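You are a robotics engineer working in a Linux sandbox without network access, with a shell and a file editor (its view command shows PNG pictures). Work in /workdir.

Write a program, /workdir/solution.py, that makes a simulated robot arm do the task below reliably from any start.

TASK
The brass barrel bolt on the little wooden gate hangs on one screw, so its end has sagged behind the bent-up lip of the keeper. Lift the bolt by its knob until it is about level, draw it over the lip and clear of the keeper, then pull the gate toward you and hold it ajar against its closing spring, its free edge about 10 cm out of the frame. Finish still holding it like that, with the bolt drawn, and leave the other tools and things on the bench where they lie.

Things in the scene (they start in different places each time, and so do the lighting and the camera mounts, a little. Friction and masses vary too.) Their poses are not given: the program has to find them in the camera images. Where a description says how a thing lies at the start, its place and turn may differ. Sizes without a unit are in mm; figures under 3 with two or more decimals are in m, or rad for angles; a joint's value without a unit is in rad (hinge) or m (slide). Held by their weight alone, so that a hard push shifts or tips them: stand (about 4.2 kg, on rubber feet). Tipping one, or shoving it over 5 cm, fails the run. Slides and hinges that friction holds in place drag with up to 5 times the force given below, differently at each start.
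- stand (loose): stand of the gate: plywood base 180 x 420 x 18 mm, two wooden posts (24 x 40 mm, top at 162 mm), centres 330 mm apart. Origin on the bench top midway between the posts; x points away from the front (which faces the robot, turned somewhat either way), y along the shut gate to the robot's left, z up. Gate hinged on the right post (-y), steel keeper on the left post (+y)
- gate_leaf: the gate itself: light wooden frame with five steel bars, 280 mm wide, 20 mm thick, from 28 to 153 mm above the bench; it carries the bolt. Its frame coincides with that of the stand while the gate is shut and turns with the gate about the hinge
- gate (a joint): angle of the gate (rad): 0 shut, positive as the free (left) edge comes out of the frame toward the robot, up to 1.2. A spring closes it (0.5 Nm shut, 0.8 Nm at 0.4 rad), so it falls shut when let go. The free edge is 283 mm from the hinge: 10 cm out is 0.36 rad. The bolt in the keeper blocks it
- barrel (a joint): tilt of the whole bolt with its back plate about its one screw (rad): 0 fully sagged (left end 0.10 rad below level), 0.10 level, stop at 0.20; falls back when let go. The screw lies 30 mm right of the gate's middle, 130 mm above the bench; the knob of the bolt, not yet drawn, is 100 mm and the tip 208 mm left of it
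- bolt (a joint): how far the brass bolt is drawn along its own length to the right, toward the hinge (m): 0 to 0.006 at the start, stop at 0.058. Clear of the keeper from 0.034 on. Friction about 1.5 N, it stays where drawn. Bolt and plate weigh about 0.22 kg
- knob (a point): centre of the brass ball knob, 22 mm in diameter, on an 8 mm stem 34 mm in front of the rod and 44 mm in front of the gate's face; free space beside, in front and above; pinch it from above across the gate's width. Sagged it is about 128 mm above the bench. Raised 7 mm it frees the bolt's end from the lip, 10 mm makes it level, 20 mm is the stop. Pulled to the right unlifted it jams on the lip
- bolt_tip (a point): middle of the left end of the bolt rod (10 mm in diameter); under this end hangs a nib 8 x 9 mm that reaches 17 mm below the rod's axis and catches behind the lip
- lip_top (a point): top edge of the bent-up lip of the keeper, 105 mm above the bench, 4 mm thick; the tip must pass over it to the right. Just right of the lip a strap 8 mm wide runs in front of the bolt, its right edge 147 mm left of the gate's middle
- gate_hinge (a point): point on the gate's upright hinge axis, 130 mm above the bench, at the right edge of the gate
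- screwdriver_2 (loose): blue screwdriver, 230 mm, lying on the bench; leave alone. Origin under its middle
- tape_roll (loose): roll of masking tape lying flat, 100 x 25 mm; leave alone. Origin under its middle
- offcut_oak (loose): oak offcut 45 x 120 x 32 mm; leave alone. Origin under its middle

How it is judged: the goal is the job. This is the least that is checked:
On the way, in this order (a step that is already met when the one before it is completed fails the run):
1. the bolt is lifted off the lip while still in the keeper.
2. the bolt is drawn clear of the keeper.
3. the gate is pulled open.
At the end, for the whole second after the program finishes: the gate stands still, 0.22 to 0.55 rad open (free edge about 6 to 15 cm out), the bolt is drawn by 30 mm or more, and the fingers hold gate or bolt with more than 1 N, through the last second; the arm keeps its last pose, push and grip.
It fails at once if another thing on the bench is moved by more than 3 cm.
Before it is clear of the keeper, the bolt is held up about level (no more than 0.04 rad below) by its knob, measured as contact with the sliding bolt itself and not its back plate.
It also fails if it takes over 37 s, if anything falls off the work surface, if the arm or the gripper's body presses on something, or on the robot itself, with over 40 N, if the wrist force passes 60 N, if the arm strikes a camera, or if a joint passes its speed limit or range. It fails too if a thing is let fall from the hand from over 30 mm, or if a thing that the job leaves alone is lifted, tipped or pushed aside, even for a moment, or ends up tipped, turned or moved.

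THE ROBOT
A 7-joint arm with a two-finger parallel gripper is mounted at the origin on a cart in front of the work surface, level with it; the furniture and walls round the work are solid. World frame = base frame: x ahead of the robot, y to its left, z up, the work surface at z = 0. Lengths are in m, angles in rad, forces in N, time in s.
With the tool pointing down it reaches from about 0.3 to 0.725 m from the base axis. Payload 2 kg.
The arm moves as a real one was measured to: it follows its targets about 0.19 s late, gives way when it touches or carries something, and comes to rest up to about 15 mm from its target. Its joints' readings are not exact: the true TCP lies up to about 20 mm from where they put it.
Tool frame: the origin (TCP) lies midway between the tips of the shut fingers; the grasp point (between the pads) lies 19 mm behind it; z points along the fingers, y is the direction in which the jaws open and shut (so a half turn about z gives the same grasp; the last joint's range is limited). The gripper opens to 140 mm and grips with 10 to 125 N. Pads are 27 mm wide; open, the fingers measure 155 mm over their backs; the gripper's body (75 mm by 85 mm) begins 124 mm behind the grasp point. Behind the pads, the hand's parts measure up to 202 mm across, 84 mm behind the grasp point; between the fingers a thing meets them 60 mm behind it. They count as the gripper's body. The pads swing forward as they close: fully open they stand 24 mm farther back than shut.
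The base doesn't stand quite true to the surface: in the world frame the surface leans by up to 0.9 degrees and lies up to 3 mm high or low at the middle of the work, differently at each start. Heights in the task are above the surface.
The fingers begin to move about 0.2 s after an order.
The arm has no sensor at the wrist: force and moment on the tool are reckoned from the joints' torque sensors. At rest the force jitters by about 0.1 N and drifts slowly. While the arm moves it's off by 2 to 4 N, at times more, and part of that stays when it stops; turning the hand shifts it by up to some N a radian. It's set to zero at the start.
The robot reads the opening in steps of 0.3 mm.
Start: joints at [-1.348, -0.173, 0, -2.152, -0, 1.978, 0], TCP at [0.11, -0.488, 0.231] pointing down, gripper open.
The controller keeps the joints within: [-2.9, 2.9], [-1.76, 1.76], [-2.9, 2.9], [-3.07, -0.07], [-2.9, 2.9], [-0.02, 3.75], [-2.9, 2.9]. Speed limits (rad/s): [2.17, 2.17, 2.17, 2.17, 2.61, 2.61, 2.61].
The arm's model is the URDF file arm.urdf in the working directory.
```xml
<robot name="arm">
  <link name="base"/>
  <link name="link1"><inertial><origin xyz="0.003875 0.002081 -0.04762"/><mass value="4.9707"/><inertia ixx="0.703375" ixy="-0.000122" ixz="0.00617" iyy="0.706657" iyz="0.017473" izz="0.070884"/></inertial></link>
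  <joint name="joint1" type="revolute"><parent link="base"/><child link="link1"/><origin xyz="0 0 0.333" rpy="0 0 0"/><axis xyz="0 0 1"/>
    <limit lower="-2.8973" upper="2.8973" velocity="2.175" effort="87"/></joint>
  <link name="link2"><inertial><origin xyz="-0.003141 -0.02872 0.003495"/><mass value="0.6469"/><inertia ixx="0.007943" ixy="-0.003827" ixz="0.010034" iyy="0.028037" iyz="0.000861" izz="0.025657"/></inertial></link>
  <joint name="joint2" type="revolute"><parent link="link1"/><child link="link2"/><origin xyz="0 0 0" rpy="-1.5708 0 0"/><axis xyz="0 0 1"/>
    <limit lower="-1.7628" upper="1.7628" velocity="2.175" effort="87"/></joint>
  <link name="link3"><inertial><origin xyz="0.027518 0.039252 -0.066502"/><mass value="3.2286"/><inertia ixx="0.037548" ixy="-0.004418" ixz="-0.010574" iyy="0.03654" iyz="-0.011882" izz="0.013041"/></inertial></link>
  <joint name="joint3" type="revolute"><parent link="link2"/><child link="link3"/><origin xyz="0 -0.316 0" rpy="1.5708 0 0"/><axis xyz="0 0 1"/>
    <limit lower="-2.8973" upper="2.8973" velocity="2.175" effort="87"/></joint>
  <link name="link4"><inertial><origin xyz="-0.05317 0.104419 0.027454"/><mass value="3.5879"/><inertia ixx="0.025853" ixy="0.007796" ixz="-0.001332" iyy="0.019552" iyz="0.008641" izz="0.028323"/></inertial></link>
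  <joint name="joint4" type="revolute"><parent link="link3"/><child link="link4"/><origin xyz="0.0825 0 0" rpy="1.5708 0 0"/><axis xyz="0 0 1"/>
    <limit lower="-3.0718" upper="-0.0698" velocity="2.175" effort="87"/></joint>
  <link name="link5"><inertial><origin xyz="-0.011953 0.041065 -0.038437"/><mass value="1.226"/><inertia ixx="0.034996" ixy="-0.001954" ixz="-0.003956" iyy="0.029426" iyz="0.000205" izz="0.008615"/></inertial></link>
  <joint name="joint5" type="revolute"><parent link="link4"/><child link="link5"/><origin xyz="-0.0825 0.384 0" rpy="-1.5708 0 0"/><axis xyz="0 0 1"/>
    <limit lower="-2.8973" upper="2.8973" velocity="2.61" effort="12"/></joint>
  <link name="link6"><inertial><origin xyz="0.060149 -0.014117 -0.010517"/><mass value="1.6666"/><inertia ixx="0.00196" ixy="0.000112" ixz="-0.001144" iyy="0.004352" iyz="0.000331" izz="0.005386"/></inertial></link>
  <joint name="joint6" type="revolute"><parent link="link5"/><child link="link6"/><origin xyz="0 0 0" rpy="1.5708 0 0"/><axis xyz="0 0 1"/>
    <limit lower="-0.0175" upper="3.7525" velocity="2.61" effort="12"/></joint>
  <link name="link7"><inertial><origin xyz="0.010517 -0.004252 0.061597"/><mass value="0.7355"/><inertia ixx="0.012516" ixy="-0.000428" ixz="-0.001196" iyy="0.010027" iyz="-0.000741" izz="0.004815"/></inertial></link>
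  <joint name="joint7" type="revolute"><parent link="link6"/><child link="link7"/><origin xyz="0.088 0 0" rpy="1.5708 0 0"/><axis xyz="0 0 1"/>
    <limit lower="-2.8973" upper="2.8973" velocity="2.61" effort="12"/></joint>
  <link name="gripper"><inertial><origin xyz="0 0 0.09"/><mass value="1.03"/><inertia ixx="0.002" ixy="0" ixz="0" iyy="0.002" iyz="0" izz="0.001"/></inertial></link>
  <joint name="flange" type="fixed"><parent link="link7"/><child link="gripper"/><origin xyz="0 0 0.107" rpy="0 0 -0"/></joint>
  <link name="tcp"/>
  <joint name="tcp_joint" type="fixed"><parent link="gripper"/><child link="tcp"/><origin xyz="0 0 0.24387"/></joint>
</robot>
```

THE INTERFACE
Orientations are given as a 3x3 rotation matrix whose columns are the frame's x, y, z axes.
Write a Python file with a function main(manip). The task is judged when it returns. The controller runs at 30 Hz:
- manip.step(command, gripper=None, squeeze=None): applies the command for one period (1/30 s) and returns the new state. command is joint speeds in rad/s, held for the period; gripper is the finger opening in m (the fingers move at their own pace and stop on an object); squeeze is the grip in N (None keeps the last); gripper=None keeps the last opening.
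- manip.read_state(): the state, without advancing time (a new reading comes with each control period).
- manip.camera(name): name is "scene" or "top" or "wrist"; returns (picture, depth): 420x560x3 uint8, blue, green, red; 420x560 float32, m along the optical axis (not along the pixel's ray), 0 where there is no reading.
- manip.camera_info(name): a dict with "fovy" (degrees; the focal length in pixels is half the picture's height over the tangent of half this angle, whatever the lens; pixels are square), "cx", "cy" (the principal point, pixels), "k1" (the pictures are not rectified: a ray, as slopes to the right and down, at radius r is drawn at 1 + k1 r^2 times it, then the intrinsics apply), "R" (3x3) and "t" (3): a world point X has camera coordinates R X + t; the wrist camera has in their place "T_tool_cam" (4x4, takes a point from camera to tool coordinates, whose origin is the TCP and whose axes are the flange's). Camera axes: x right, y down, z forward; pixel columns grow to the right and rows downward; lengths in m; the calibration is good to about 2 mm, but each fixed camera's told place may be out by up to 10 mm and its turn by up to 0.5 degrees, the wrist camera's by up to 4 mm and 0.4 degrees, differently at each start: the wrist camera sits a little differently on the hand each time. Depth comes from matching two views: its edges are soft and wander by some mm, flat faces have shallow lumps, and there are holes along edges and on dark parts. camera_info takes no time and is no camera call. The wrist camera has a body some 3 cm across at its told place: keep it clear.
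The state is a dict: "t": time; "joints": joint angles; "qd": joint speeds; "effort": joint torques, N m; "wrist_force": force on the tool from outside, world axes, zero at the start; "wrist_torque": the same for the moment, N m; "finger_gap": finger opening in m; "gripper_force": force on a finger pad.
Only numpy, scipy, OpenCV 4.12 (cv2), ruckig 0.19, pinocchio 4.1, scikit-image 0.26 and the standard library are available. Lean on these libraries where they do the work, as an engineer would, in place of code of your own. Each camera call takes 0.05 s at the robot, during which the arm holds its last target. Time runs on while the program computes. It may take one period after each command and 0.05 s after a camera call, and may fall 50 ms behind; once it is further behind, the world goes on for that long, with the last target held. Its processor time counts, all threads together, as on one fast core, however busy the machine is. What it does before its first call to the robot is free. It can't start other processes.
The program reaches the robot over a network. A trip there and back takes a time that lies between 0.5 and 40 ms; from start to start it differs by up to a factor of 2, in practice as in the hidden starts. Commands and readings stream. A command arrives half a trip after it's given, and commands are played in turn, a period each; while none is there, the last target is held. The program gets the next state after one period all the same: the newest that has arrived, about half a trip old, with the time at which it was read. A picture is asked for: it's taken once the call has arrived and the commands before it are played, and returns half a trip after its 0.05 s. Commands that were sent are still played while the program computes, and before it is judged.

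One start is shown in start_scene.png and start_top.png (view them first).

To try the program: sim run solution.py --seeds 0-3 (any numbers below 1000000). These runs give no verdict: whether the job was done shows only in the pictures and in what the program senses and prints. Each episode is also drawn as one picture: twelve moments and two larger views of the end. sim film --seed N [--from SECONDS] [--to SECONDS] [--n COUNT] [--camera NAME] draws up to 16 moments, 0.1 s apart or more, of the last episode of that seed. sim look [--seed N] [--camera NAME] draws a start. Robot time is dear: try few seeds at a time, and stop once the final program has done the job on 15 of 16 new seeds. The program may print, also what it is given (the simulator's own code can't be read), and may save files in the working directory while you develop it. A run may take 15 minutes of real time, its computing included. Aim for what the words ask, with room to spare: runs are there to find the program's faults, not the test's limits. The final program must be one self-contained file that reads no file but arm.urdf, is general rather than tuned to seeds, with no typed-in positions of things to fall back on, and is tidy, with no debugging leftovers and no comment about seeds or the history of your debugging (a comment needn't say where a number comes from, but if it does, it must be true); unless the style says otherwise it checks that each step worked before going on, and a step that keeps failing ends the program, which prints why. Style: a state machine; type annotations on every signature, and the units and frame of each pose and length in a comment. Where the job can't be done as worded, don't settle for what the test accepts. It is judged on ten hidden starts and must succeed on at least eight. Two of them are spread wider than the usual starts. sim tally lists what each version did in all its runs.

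View /workdir/start_scene.png

View /workdir/start_top.png

```bash
cd /workdir; ls -la; sim --help; sim run --help; sim look --help; sim film --help; nproc
```

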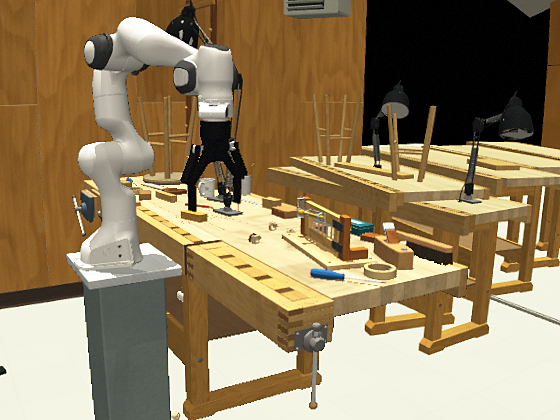

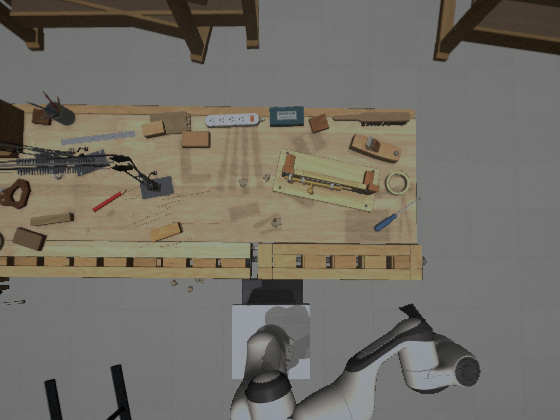

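```text
total 696
drwxr-xr-x  3 agent agent   4096 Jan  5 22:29 .
drwxr-xr-x 23 root  root    4096 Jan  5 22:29 ..
-rw-r--r--  1 agent agent   3564 Jan  1  1970 arm.urdf
drwxr-xr-x  2 agent agent   4096 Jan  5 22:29 pics
-rw-r--r--  1 agent agent 372092 Jan  1  1970 start_scene.png
-rw-r--r--  1 agent agent 322073 Jan  1  1970 start_top.png
usage: sim [-h] {run,look,film,tally} ...

positional arguments:
  {run,look,film,tally}

options:
  -h, --help            show this help message and exit
usage: sim run [-h] [--seeds SEEDS] [--film] program

positional arguments:
  program

options:
  -h, --help     show this help message and exit
  --seeds SEEDS
  --film
usage: sim look [-h] [--seed SEED] [--camera CAMERA]

options:
  -h, --help       show this help message and exit
  --seed SEED
  --camera CAMERA
usage: sim film [-h] [--seed SEED] [--from START] [--to STOP] [--n N]
                [--camera CAMERA]

options:
  -h, --help       show this help message and exit
  --seed SEED
  --from START
  --to STOP
  --n N
  --camera CAMERA
4
```

```bash
cd /workdir; for s in 1 2 3 4 5 6 7 8; do sim look --seed $s --camera top; done; sim look --seed 1 --camera wrist; sim look --seed 1; ls pics; sim tally
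```

```text
picture: /workdir/pics/look_1.png
picture: /workdir/pics/look_2.png
picture: /workdir/pics/look_3.png
picture: /workdir/pics/look_4.png
picture: /workdir/pics/look_5.png
picture: /workdir/pics/look_6.png
picture: /workdir/pics/look_7.png
picture: /workdir/pics/look_8.png
picture: /workdir/pics/look_9.png
picture: /workdir/pics/look_10.png
look_1.png
look_10.png
look_2.png
look_3.png
look_4.png
look_5.png
look_6.png
look_7.png
look_8.png
look_9.png
no runs yet
```

```bash
cd /workdir; python3 -c "
import cv2,numpy as np
ims=[cv2.imread(f'pics/look_{i}.png') for i in range(1,10)]
print([i.shape for i in ims])
cv2.imwrite('m.png',np.vstack([np.hstack(ims[i:i+3]) for i in (0,3,6)]))"
```

View /workdir/m.png

```text
[(420, 560, 3), (420, 560, 3), (420, 560, 3), (420, 560, 3), (420, 560, 3), (420, 560, 3), (420, 560, 3), (420, 560, 3), (420, 560, 3)]
```

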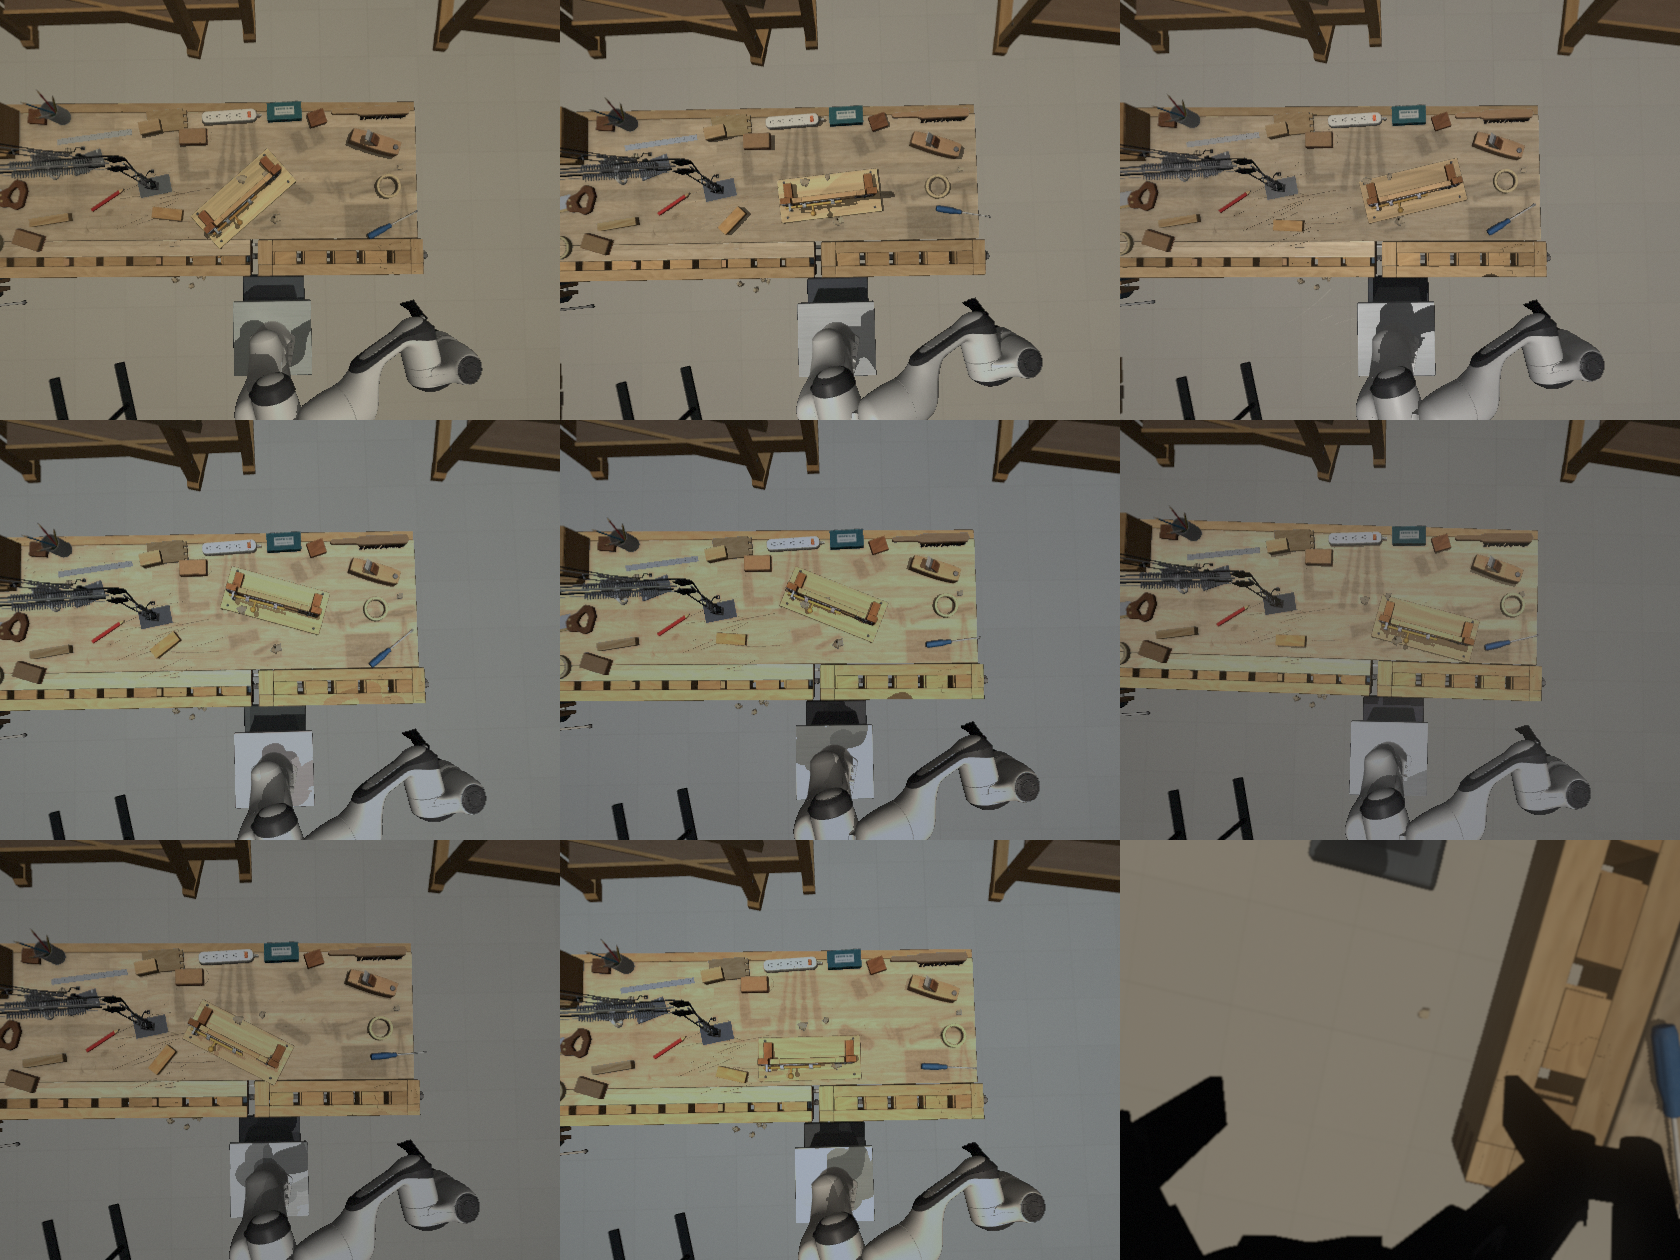

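```bash
cd /workdir; mkdir -p data; cat > grab.py <<'E'
import pickle, numpy as np, time
def main(manip):
    d={n:(manip.camera(n),manip.camera_info(n)) for n in ("top","scene","wrist")}
    d['s']=manip.read_state()
    print({n:d[n][1] for n in ("top","scene","wrist")}, d['s'])
    for g in (0.06,0.04,0.0):
        for i in range(40):
            s=manip.step(np.zeros(7),gripper=g)
            if i%4==0: print(round(s['t'],2),s['finger_gap'],s['gripper_force'])
        d[g]=manip.camera('wrist')
    pickle.dump(d,open('data/g%d.pkl'%int(time.time()*1000),'wb'))
E
sim run grab.py --seeds 1; ls data
```

```text
seed 1: ran (5.62 s)
  peaks (forces smoothed over 0.04 s; joint_speed as a share of its limit): {'wrist_N': 0.34, 'joint_speed': 0.0}
  printed:
    {'top': {'fovy': 57.29354015152655, 'cx': 280.4348369555928, 'cy': 209.67566839842456, 'k1': -0.0034232949092193802, 'R': array([[-0.01913414, -0.9998118 ,  0.00320019],
           [-0.99961816,  0.01906642, -0.02000006],
           [ 0.01993528, -0.00358165, -0.99979486]]), 't': array([-0.02056995,  0.51619268,  1.57080402])}, 'scene': {'fovy': 40.158053444947875, 'cx': 270.06942352506815, 'cy': 214.30745743492386, 'k1': -0.16809831548354476, 'R': array([[ 0.85835761, -0.51287492, -0.01347329],
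           [-0.1266155 , -0.18631127, -0.97429802],
           [ 0.49718279,  0.83800204, -0.22485961]]), 't': array([-0.49126284,  0.16467076,  1.83735024])}, 'wrist': {'fovy': 53.51861655455468, 'cx': 283.99986750561857, 'cy': 206.54926923731122, 'k1': -0.03609169981537263, 'T_tool_cam': array([[-3.28377034e-04,  9.79253844e-01,  2.02637115e-01,
            -6.68530156e-02],
           [-9.99999930e-01, -3.57741902e-04,  1.08287769e-04,
            -1.83978193e-02],
           [ 1.78533001e-04, -2.02637065e-01,  9.79253894e-01,
            -2.22431768e-01],
           [ 0.00000000e+00,  0.00000000e+00,  0.00000000e+00,
             1.00000000e+00]])}} {'t': 0.1583, 'joints': array([-1.34800796e+00, -1.73912034e-01,  3.80620546e-05, -2.15123403e+00,
            1.64318412e-06,  1.97847692e+00,  7.94530089e-07]), 'qd': array([ 0.00048584,  0.00046747,  0.00095704,  0.00123424, -0.00050951,
            0.00014143,  0.00114381]), 'effort': array([  0.36045324, -25.44812402,   0.20139327,  23.67316885,
             0.66057626,   2.48731913,  -0.05785025]), 'wrist_force': array([-0.02201378,  0.06317954, -0.04233243]), 'wrist_torque': array([0.00126849, 0.00165811, 0.00294643]), 'gripper_force': 0.0, 'finger_gap': 0.140049}
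    0.19 0.140049 0.0
    0.33 0.140049 0.0
    0.46 0.117663 0.0
    0.59 0.084357 0.0
    0.72 0.06006 0.0
    0.86 0.06006 0.0
    0.99 0.06006 0.0
    1.12 0.06006 0.0
    1.26 0.06006 0.0
    1.39 0.06006 0.0
    1.57 0.06006 0.0
    1.71 0.06006 0.0
    1.84 0.040677000000000005 0.0
    1.98 0.040131 0.0
    2.11 0.040131 0.0
    2.24 0.040131 0.0
    2.38 0.040131 0.0
    2.51 0.040131 0.0
    2.64 0.040131 0.0
    2.77 0.040131 0.0
    2.97 0.040131 0.0
    3.1 0.040131 0.0
    3.23 0.017745 0.0
    3.37 0.0 0.0
    3.5 0.0 0.0
    3.63 0.0 0.0
    3.77 0.0 0.0
    3.9 0.0 0.0
    4.03 0.0 0.0
    4.17 0.0 0.0
seed 1 drawn, picture: /workdir/pics/film_1_1.png
1 run
g1799188282743.pkl
```

```bash
cd /workdir; cat > u.py <<'E'
import numpy as np, cv2
def rays(info):
    f=210/np.tan(np.radians(info['fovy'])/2)
    u,v=np.meshgrid(np.arange(560),np.arange(420))
    d=np.stack([(u-info['cx'])/f,(v-info['cy'])/f],-1); r=d.copy()
    for _ in range(5): r=d/(1+info['k1']*(r**2).sum(-1,keepdims=True))
    return np.concatenate([r,np.ones((420,560,1))],-1)
def col(a,lo,hi,bad=None):
    c=cv2.applyColorMap(np.uint8(np.clip((a-lo)/(hi-lo),0,1)*255),cv2.COLORMAP_TURBO)
    if bad is not None: c[bad]=0
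    return c
E
python3 -c "
from u import *
import pickle,glob
d=pickle.load(open(glob.glob('data/g*')[0],'rb'))
(im,z),i=d['top']
P=(rays(i)*z[...,None]-i['t'])@i['R']
a=np.hstack([im[80:290,100:440],col(P[...,2],-.02,.25,z==0)[80:290,100:440]])
a=cv2.resize(a,(1680,519),interpolation=0)
b=np.hstack([d[g][0] for g in (.06,.04,0)]); c=np.hstack([col(d[g][1],.1,.3,d[g][1]==0) for g in (.06,.04,0)])
cv2.imwrite('m.png',np.vstack([a,b,c]))
m=(P[...,2]>.2)&(z>0)&(P[...,0]>.3); print(P[m].min(0),P[m].max(0))
"
```

View /workdir/m.png

```text
[0.59231918 0.37929571 0.20006238] [0.75576307 0.96966105 0.73348476]
```

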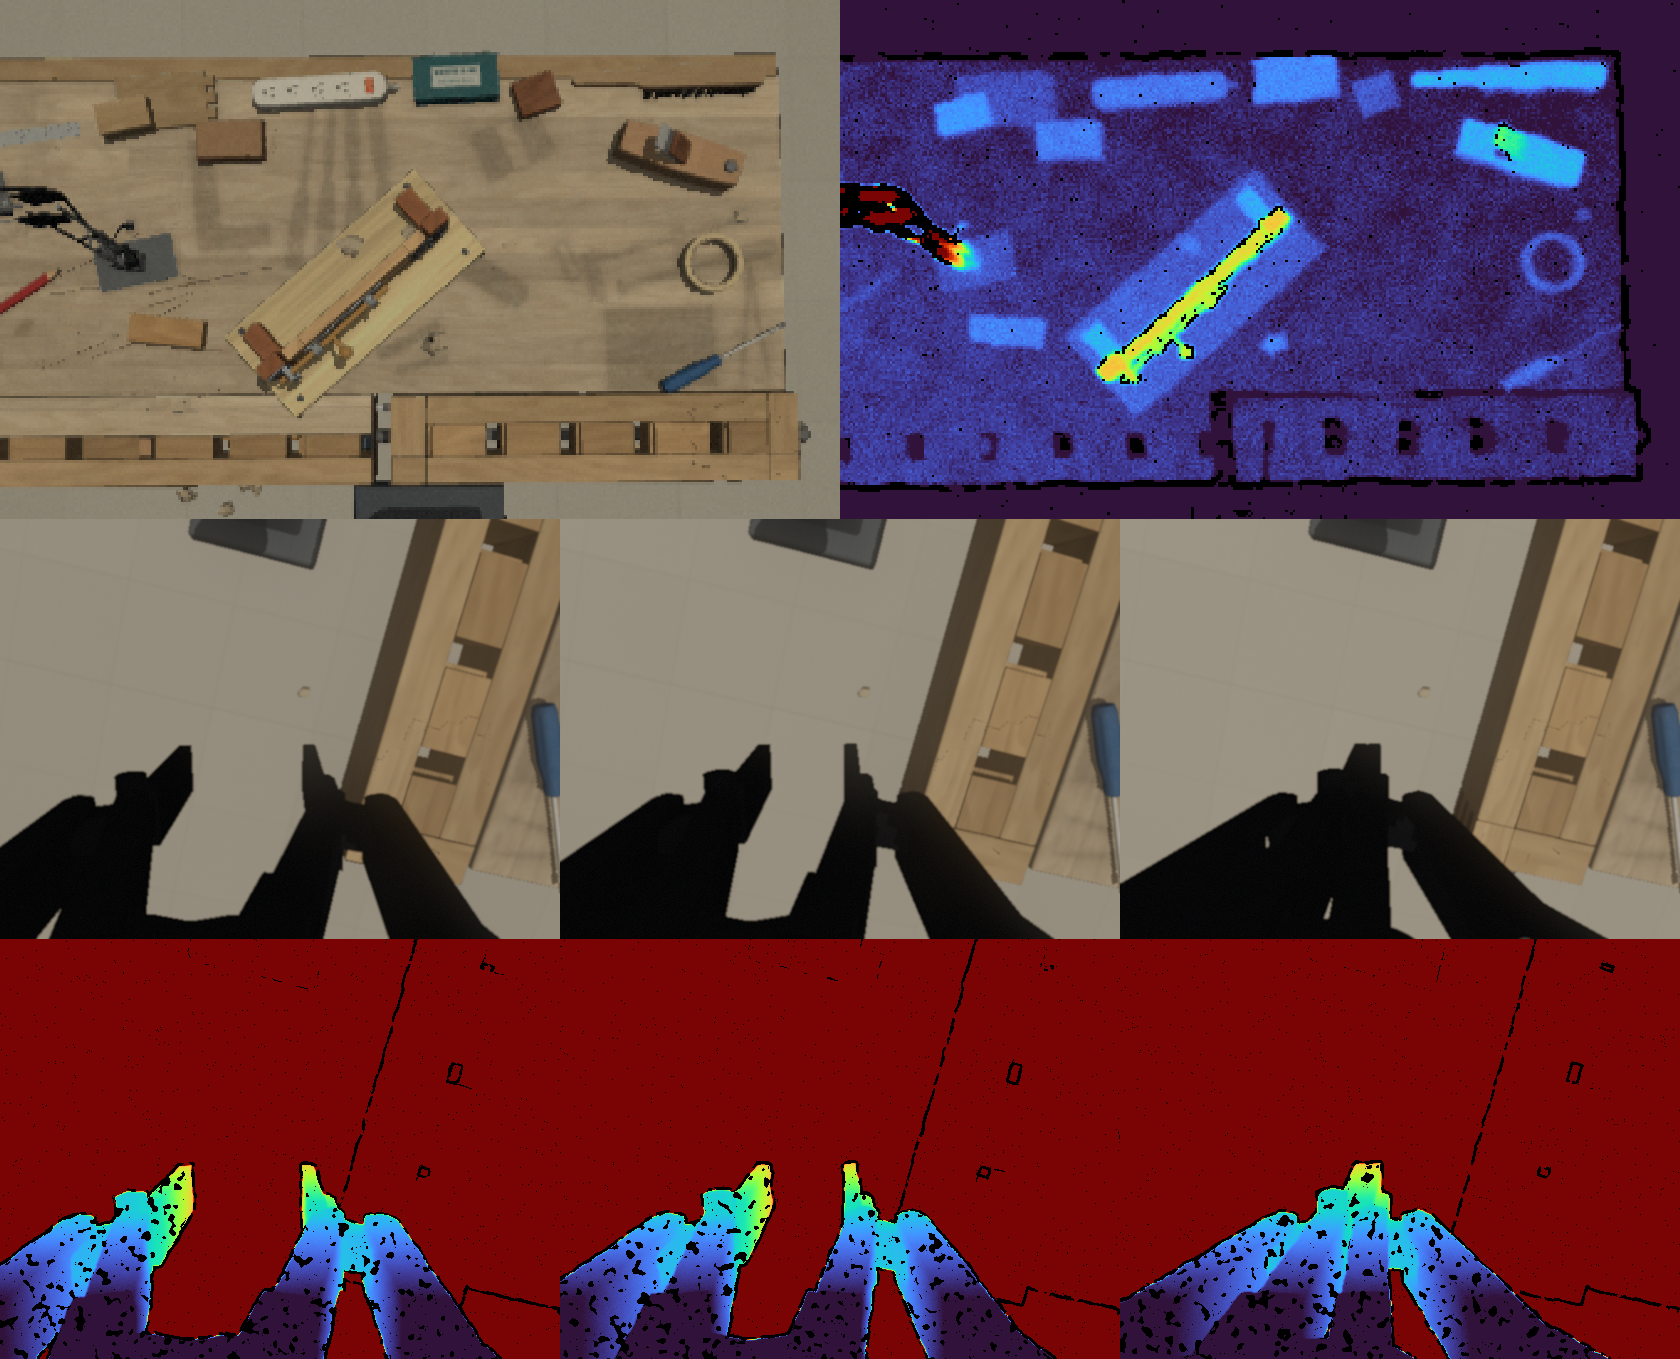

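```bash
cd /workdir; cat > probe.py <<'E'
import pickle, numpy as np, time, cv2, pinocchio as pin
from scipy.spatial.transform import Rotation as Rot
def rays(info):
    f=210/np.tan(np.radians(info['fovy'])/2)
    u,v=np.meshgrid(np.arange(560),np.arange(420))
    d=np.stack([(u-info['cx'])/f,(v-info['cy'])/f],-1); r=d.copy()
    for _ in range(3): r=d/(1+info['k1']*(r**2).sum(-1,keepdims=True))
    return np.concatenate([r,np.ones((420,560,1))],-1)
M=pin.buildModelFromUrdf('arm.urdf');D=M.createData();F=M.getFrameId('tcp')
def fk(q):
    pin.framesForwardKinematics(M,D,q);return D.oMf[F].copy()
def ik(p,R,q):
    q=q.copy()
    for _ in range(100):
        T=fk(q);e=np.r_[p-T.translation,pin.log3(R@T.rotation.T)]
        J=pin.computeFrameJacobian(M,D,q,F,pin.LOCAL_WORLD_ALIGNED);J[:,2]=0
        dq=J.T@np.linalg.solve(J@J.T+1e-5*np.eye(6),e);q+=dq*min(1,.3/(abs(dq).max()+1e-9))
        if abs(e).max()<1e-6:break
    return q
def main(m):
    L=[];I=[]
    im,z=m.camera('top');i=m.camera_info('top')
    P=((rays(i)*z[...,None]-i['t'])@i['R']).reshape(-1,3)
    P=P[(abs(P[:,2]-.16)<.02)&(P[:,0]>.3)&(P[:,0]<.85)&(abs(P[:,1]+.06)<.4)][:,:2]
    c=P.mean(0);v=np.linalg.svd(P-c,full_matrices=False)[2][1];v*=np.sign(v[0]);yaw=np.arctan2(v[1],v[0]);print(c,yaw)
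    Rs=Rot.from_euler('z',yaw).as_matrix();R=Rs@np.diag([1,-1,-1.]);k=np.r_[c,0]+Rs@[-.054,.07,.128]
    qt=m.read_state()['joints'].copy()
    def go(p,T,w):
        nonlocal qt
        q0=qt.copy();q1=ik(p,R,qt);n=int(T*30)
        for j in range(n+int(w*30)):
            s=min(1,(j+1)/n);s=s**3*(10-15*s+6*s*s);qn=q0+(q1-q0)*s
            st=m.step((qn-qt)*30,gripper=.06);qt=qn;L.append((qt.copy(),st))
        print(np.round((fk(st['joints']).translation-p)*1e3,1),np.round((st['joints']-qt)*1e3,1),st['wrist_force'].round(1))
        I.append((m.camera('wrist'),m.read_state()))
    go(k+[0,0,.17],3,1)
    go(k+[0,0,.08],1,1)
    go(k+[0,0,.03],1,1)
    go(k+[0,0,.045],2,1)
    go(k+Rs@[0,-.04,.045],3,1)
    go(k+Rs@[-.05,-.04,.045],3,1)
    go(k+[0,0,.03],2,1)
    pickle.dump(dict(L=L,I=I,info=m.camera_info('wrist'),c=c,yaw=yaw),open('data/p%d.pkl'%int(time.time()*1000),'wb'))
E
sim run probe.py --seeds 1-2
cat > v.py <<'E'
from u import *
from probe import fk,Rot
import pickle,glob
rows=[]
for f in sorted(glob.glob('data/p*')):
    d=pickle.load(open(f,'rb'));a=[];b=[]
    for (im,z),s in d['I'][:3]:
        T=fk(s['joints']).homogeneous@d['info']['T_tool_cam']
        P=(rays(d['info'])*z[...,None])@T[:3,:3].T+T[:3,3]
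        a.append(im);b.append(col(P[...,2],.08,.18,z==0))
    rows+=[np.hstack(a),np.hstack(b)]
cv2.imwrite('m.png',np.vstack(rows))
E
python3 v.py; python3 -c "import matplotlib"
```

View /workdir/m.png

```text
seed 1: ran (23.72 s)
  peaks (forces smoothed over 0.04 s; joint_speed as a share of its limit): {'wrist_N': 1.17, 'joint_speed': 0.47}
  printed:
    [0.54460423 0.12270907] 0.7194303586446074
    [ 4.8  0.9 -7.6] [-12.2   9.4  11.6 -11.3  -0.   26.7  13.7] [-0.6  7.1  0.2]
    [-1.2 -1.1 -1. ] [-12.2  12.4  11.6  13.8  -0.  -17.4  13.7] [-0.3  7.8  2.4]
    [-1.9 -1.3  0.7] [-12.2   5.6  11.6  11.    0.  -19.   13.7] [-1.1  6.3  1.5]
    [ 2.  -0.1 -7.6] [-12.2  13.3  11.6  -6.6  -0.   20.8  13.7] [-1.3  6.  -0.7]
    [-1.9  3.  -2.7] [  7.6 -13.   -1.  -25.   -0.   25.2  18.3] [-1.3  8.7 -0.4]
    [ 7.3  4.8 -3.8] [ 8.5 29.2 -1.  19.   0.  10.  18.9] [0.8 7.3 0.6]
    [-6.5 -5.7 -1.2] [ -6.7 -13.6  -1.  -15.8  -0.   -6.7 -22.3] [-0.4  5.4  0.6]
seed 2: ran (23.79 s)
  peaks (forces smoothed over 0.04 s; joint_speed as a share of its limit): {'wrist_N': 1.1, 'joint_speed': 0.44}
  printed:
    [0.58339291 0.02351774] 0.100509648537194
    [-0.1 -1.1 -4.3] [-12.1 -14.5  10.3 -30.1  -0.   28.7  -9.9] [ 0.5 -0.8 -0. ]
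    [-0.9 -1.2 -1.6] [-12.1  13.9  10.3  15.8   0.  -18.1  -9.9] [-1.3  1.1  2. ]
    [-1.9 -1.3  0.2] [-12.1   6.6  10.3  11.9   0.  -19.3  -9.9] [-1.9  1.5  1.4]
    [ 1.7 -0.7 -7.7] [-12.1  12.6  10.3  -5.7   0.   18.3  -9.9] [-1.4  0.6 -1.8]
    [ 2.5  3.5 -7.3] [ 7.2 15.1 -1.  -1.9 -0.  17.6 18.1] [ 0.5  2.9 -1. ]
    [ 5.4  3.9 -3.6] [ 8.1 28.9 -1.1 23.  -0.  -2.1 18.8] [1.2 2.  0.7]
    [-7.4 -4.8 -1.3] [ -5.6 -13.1  -1.  -17.    0.   -5.5 -21.6] [-1.3  0.3  0.1]
seed 1 drawn, picture: /workdir/pics/film_3_1.png
seed 2 drawn, picture: /workdir/pics/film_3_2.png
2 run
Traceback (most recent call last):
  File "<string>", line 1, in <module>
    import matplotlib
ModuleNotFoundError: No module named 'matplotlib'
```

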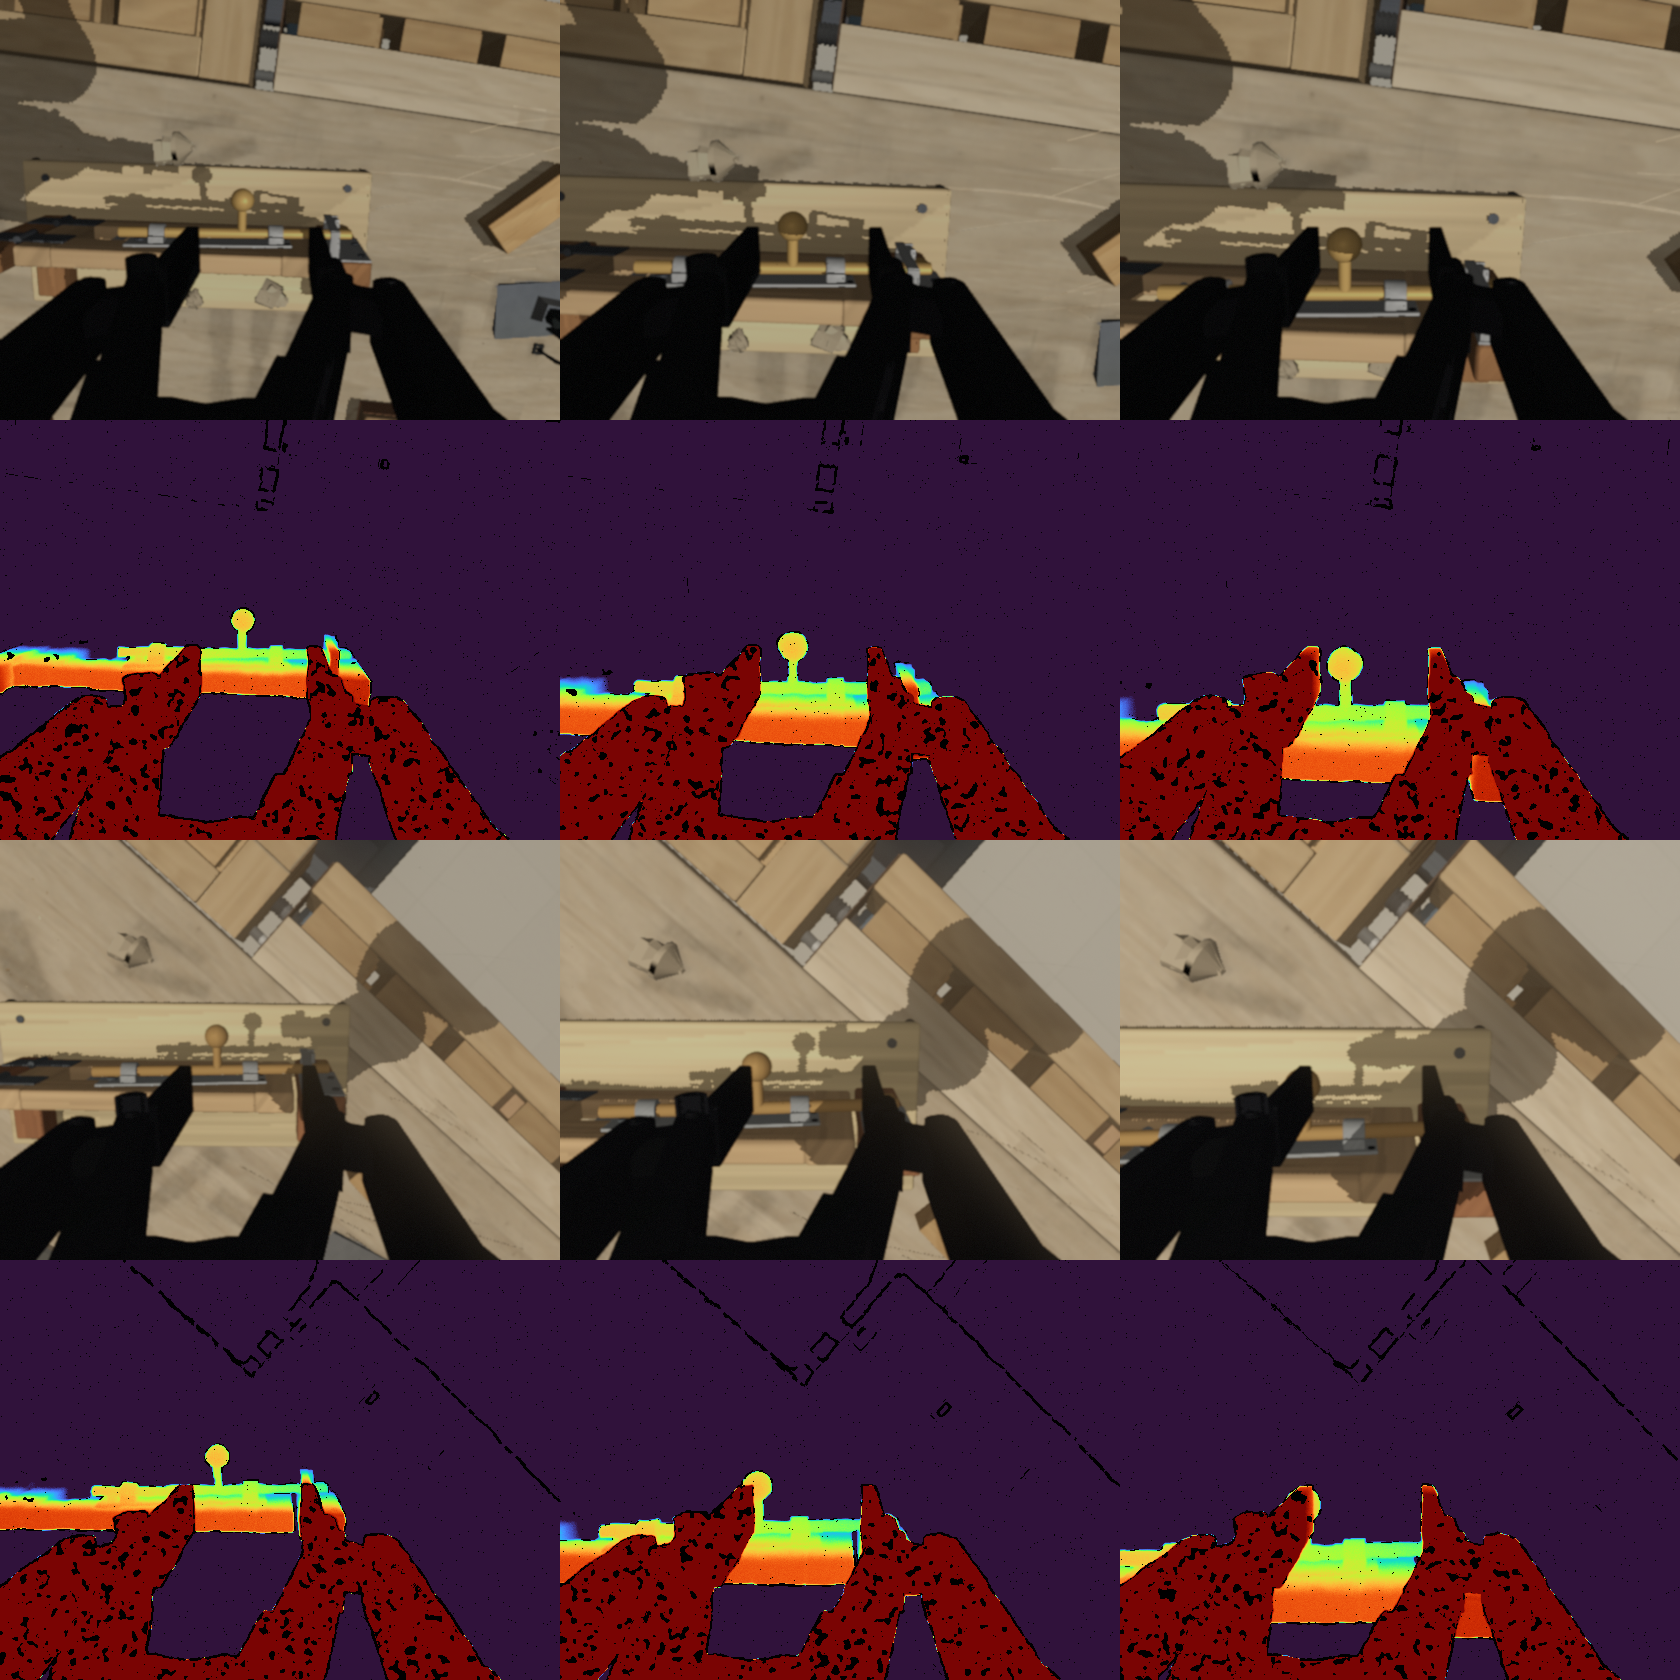

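```bash
cd /workdir; cat >> u.py <<'E'
def plot(panels,t,fn='m.png',W=1600,H=200):
    out=[]
    for name,Y in panels:
        Y=np.asarray(Y,float).reshape(len(t),-1);im=np.full((H,W,3),255,np.uint8);lo,hi=np.nanmin(Y),np.nanmax(Y)+1e-9
        X=(t-t[0])/(t[-1]-t[0])*(W-1);f=lambda y:H-5-(y-lo)/(hi-lo)*(H-10)
        for s in range(int(t[0])+1,int(t[-1])+1):
            x=int((s-t[0])/(t[-1]-t[0])*(W-1));cv2.line(im,(x,0),(x,H),(225,)*3);cv2.putText(im,str(s),(x,H-3),0,.4,(0,0,0))
        cv2.line(im,(0,int(f(0))),(W,int(f(0))),(150,)*3);cv2.line(im,(0,0),(W,0),(0,)*3)
        for y,c in zip(Y.T,[(0,0,255),(0,160,0),(255,0,0),(0,0,0),(200,0,200),(0,180,220),(200,200,0)]):
            cv2.polylines(im,[np.int32(np.c_[X,f(y)])],False,c,1,cv2.LINE_AA)
        cv2.putText(im,f'{name} [{lo:.3g},{hi:.3g}]',(5,15),0,.5,(0,0,0));out.append(im)
    cv2.imwrite(fn,np.vstack(out))
E
python3 -c "
from u import *
import pickle,glob
d=pickle.load(open(sorted(glob.glob('data/p*'))[0],'rb'))
qt=np.array([a for a,b in d['L']]);q=np.array([b['joints'] for a,b in d['L']]);qd=np.array([b['qd'] for a,b in d['L']]);t=np.array([b['t'] for a,b in d['L']])
v=np.gradient(qt,axis=0)*30
plot([(f'j{j+1} err, qd/5, v/5',np.clip(np.c_[qt[:,j]-q[:,j],qd[:,j]/5,v[:,j]/5],-.06,.06)) for j in range(7)]+[('F',[b['wrist_force'] for a,b in d['L']])],t)
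print(q[-10:].std(0))
"
```

View /workdir/m.png

```text
[9.39318709e-06 5.81791248e-06 6.55550373e-06 6.81917048e-06
 4.20141369e-06 4.17856527e-06 4.67450353e-06]
```

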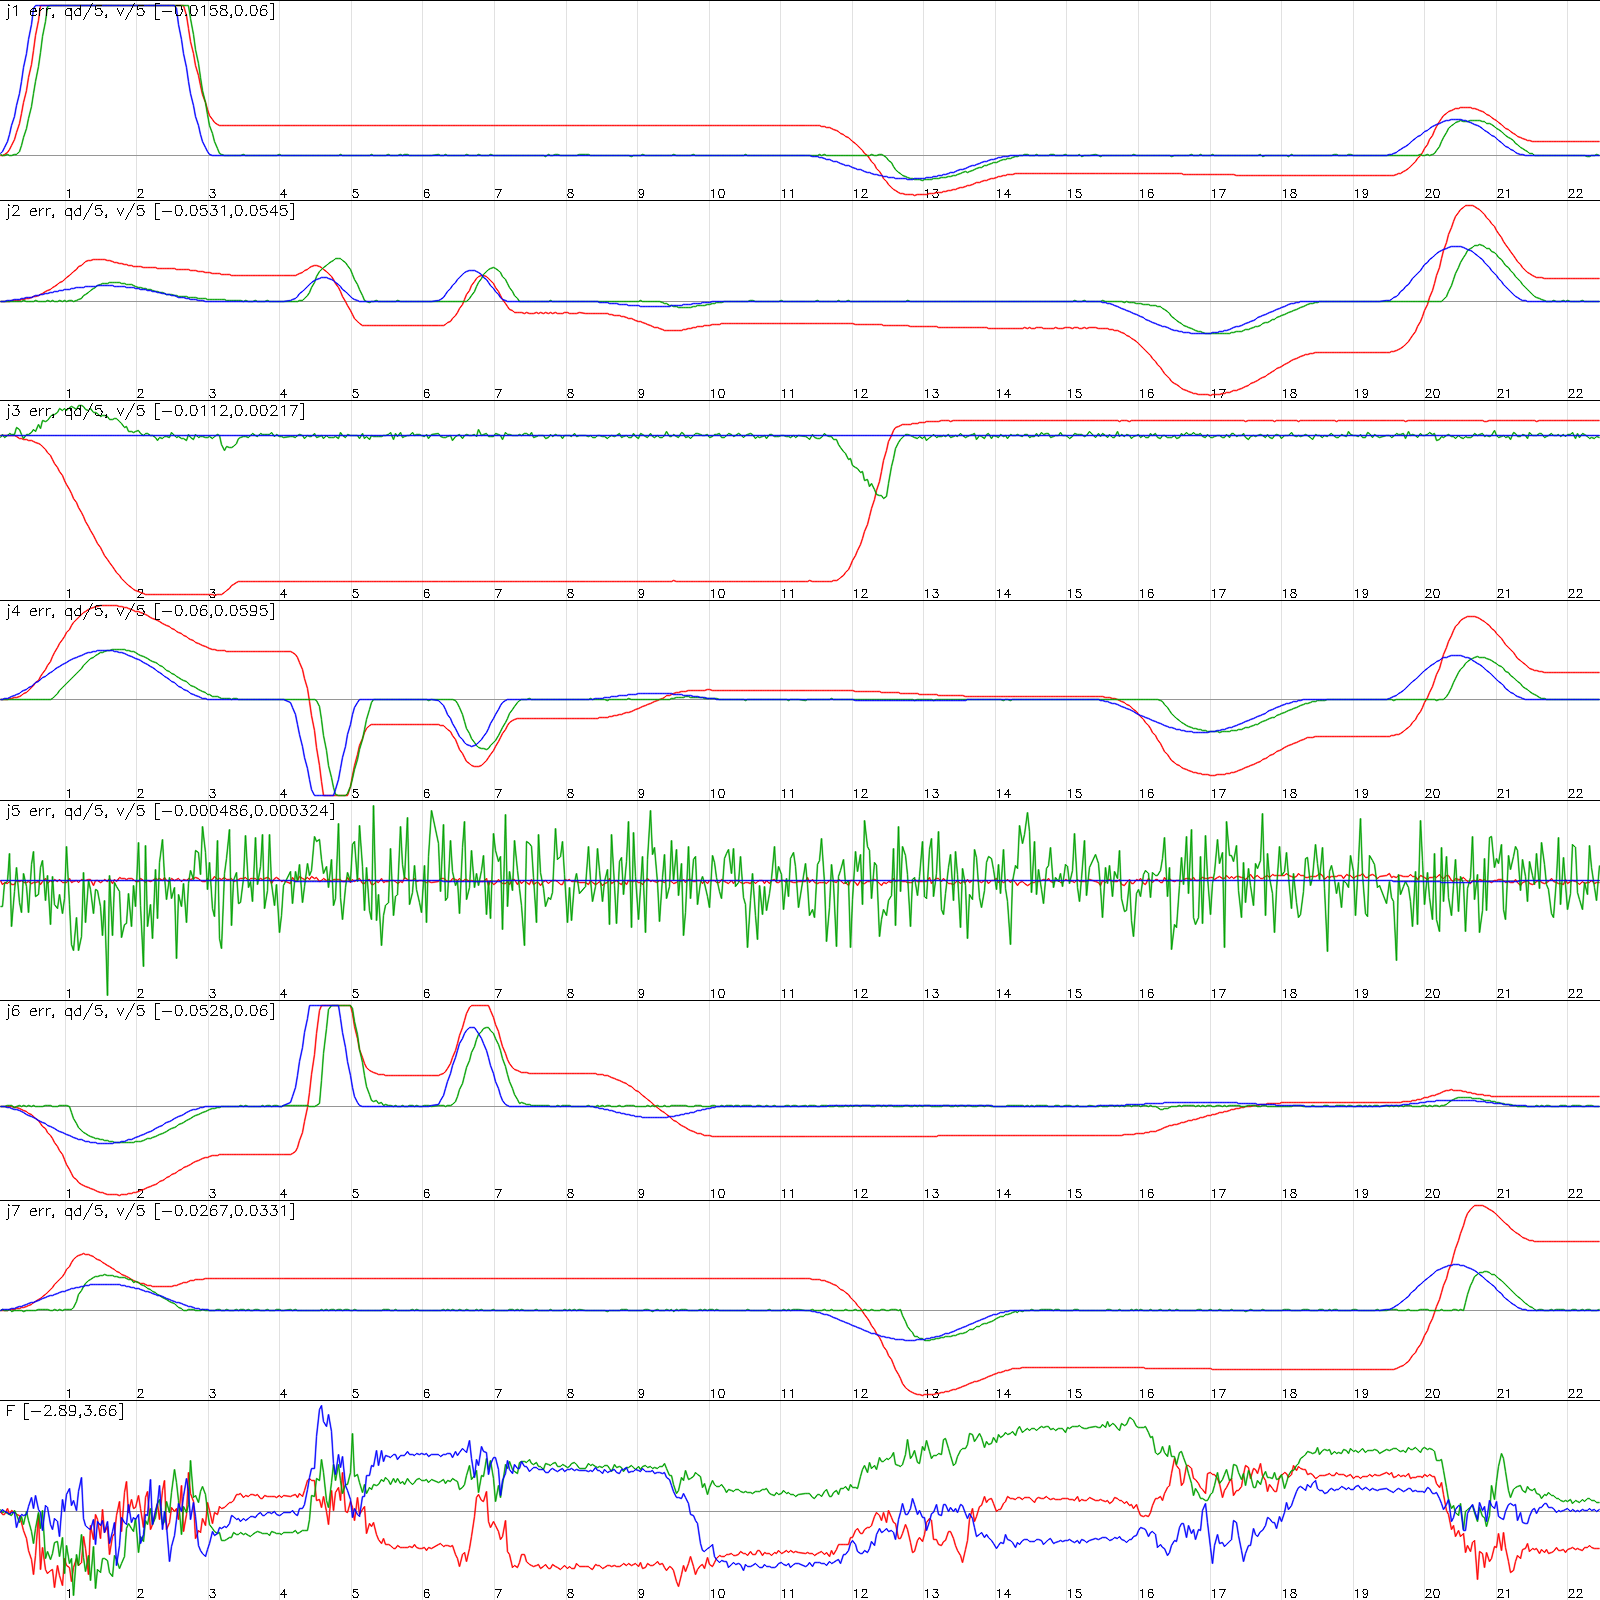

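```bash
cd /workdir; cat > idn.py <<'E'
from u import *
from probe import *
import pickle,glob
from scipy.optimize import least_squares
G=M.getFrameId('gripper')
def load(f):
    d=pickle.load(open(f,'rb'))
    qt=np.array([a for a,b in d['L']]);q=np.array([b['joints'] for a,b in d['L']]);qd=np.array([b['qd'] for a,b in d['L']]);t=np.array([b['t'] for a,b in d['L']])
    qdd=np.gradient(qd,t,axis=0)
    dyn=np.array([pin.rnea(M,D,a,b,c).copy()-pin.computeGeneralizedGravity(M,D,a) for a,b,c in zip(q,qd,qdd)])
    J0=np.array([pin.computeFrameJacobian(M,D,a,G,pin.LOCAL_WORLD_ALIGNED) for a in q]);J1=np.array([pin.computeFrameJacobian(M,D,a,F,pin.LOCAL_WORLD_ALIGNED) for a in q])
    return qt,q,qd,t,dyn,J0,J1
S=[load(f) for f in sorted(glob.glob('data/p*'))]
def tau(s,x):
    qt,q,qd,t,dyn,J0,J1=s;J=J0+(J1-J0)*x[0];n=np.arange(len(t))
    qt=np.array([np.interp(n-x[1],n,c) for c in qt.T]).T
    K=np.einsum('nij,i,nik->njk',J,np.repeat([x[2],x[3]],3),J)+np.diag([40,30,50,25,35,25,10])
    Dm=x[4]*np.einsum('nij,i,nik->njk',J,np.repeat([37,2],3),J)+x[5]*np.diag([4,6,5,5,3,2,1])
    return np.einsum('nij,nj->ni',K,qt-q)-np.einsum('nij,nj->ni',Dm,qd)-dyn
for s in S:
    def res(x): return ((tau(s,x)-x[6:13]*np.sign(s[2])-x[13:20]))[abs(s[2])>.006]
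    r=least_squares(res,np.r_[0,1,750,15,1,1,np.ones(7)*.5,np.zeros(7)],loss='soft_l1',f_scale=.1,x_scale='jac');print(r.x.round(2),np.median(abs(r.fun)))
T=tau(s,r.x)
plot([(f'j{j+1}',np.c_[T[:,j],np.clip(s[2][:,j]*50,-1,1)]) for j in range(7)],s[3])
E
python3 idn.py
```

View /workdir/m.png

```text
[ 4.0000e-02  2.2800e+00  3.9093e+02  1.5450e+01  9.9000e-01  1.1800e+00
  7.5000e-01  1.0900e+00  3.2000e-01  9.9000e-01 -2.8690e+01  6.3000e-01
  3.9000e-01 -4.0000e-02 -9.5000e-01 -1.7000e-01  4.8000e-01  2.8100e+00
  2.0000e-02  2.0000e-02] 0.03175757410204265
[ 2.1000e-01  9.3800e+00  2.3667e+02  1.6530e+01 -9.4000e-01 -1.2400e+00
  4.3000e-01  1.0200e+00  1.2000e-01  1.0100e+00 -4.3790e+01  5.6000e-01
  4.1000e-01 -7.0000e-02 -5.2000e-01 -2.4000e-01  5.0000e-02  4.4500e+00
 -1.0000e-01  3.0000e-02] 0.05724092904249975
```

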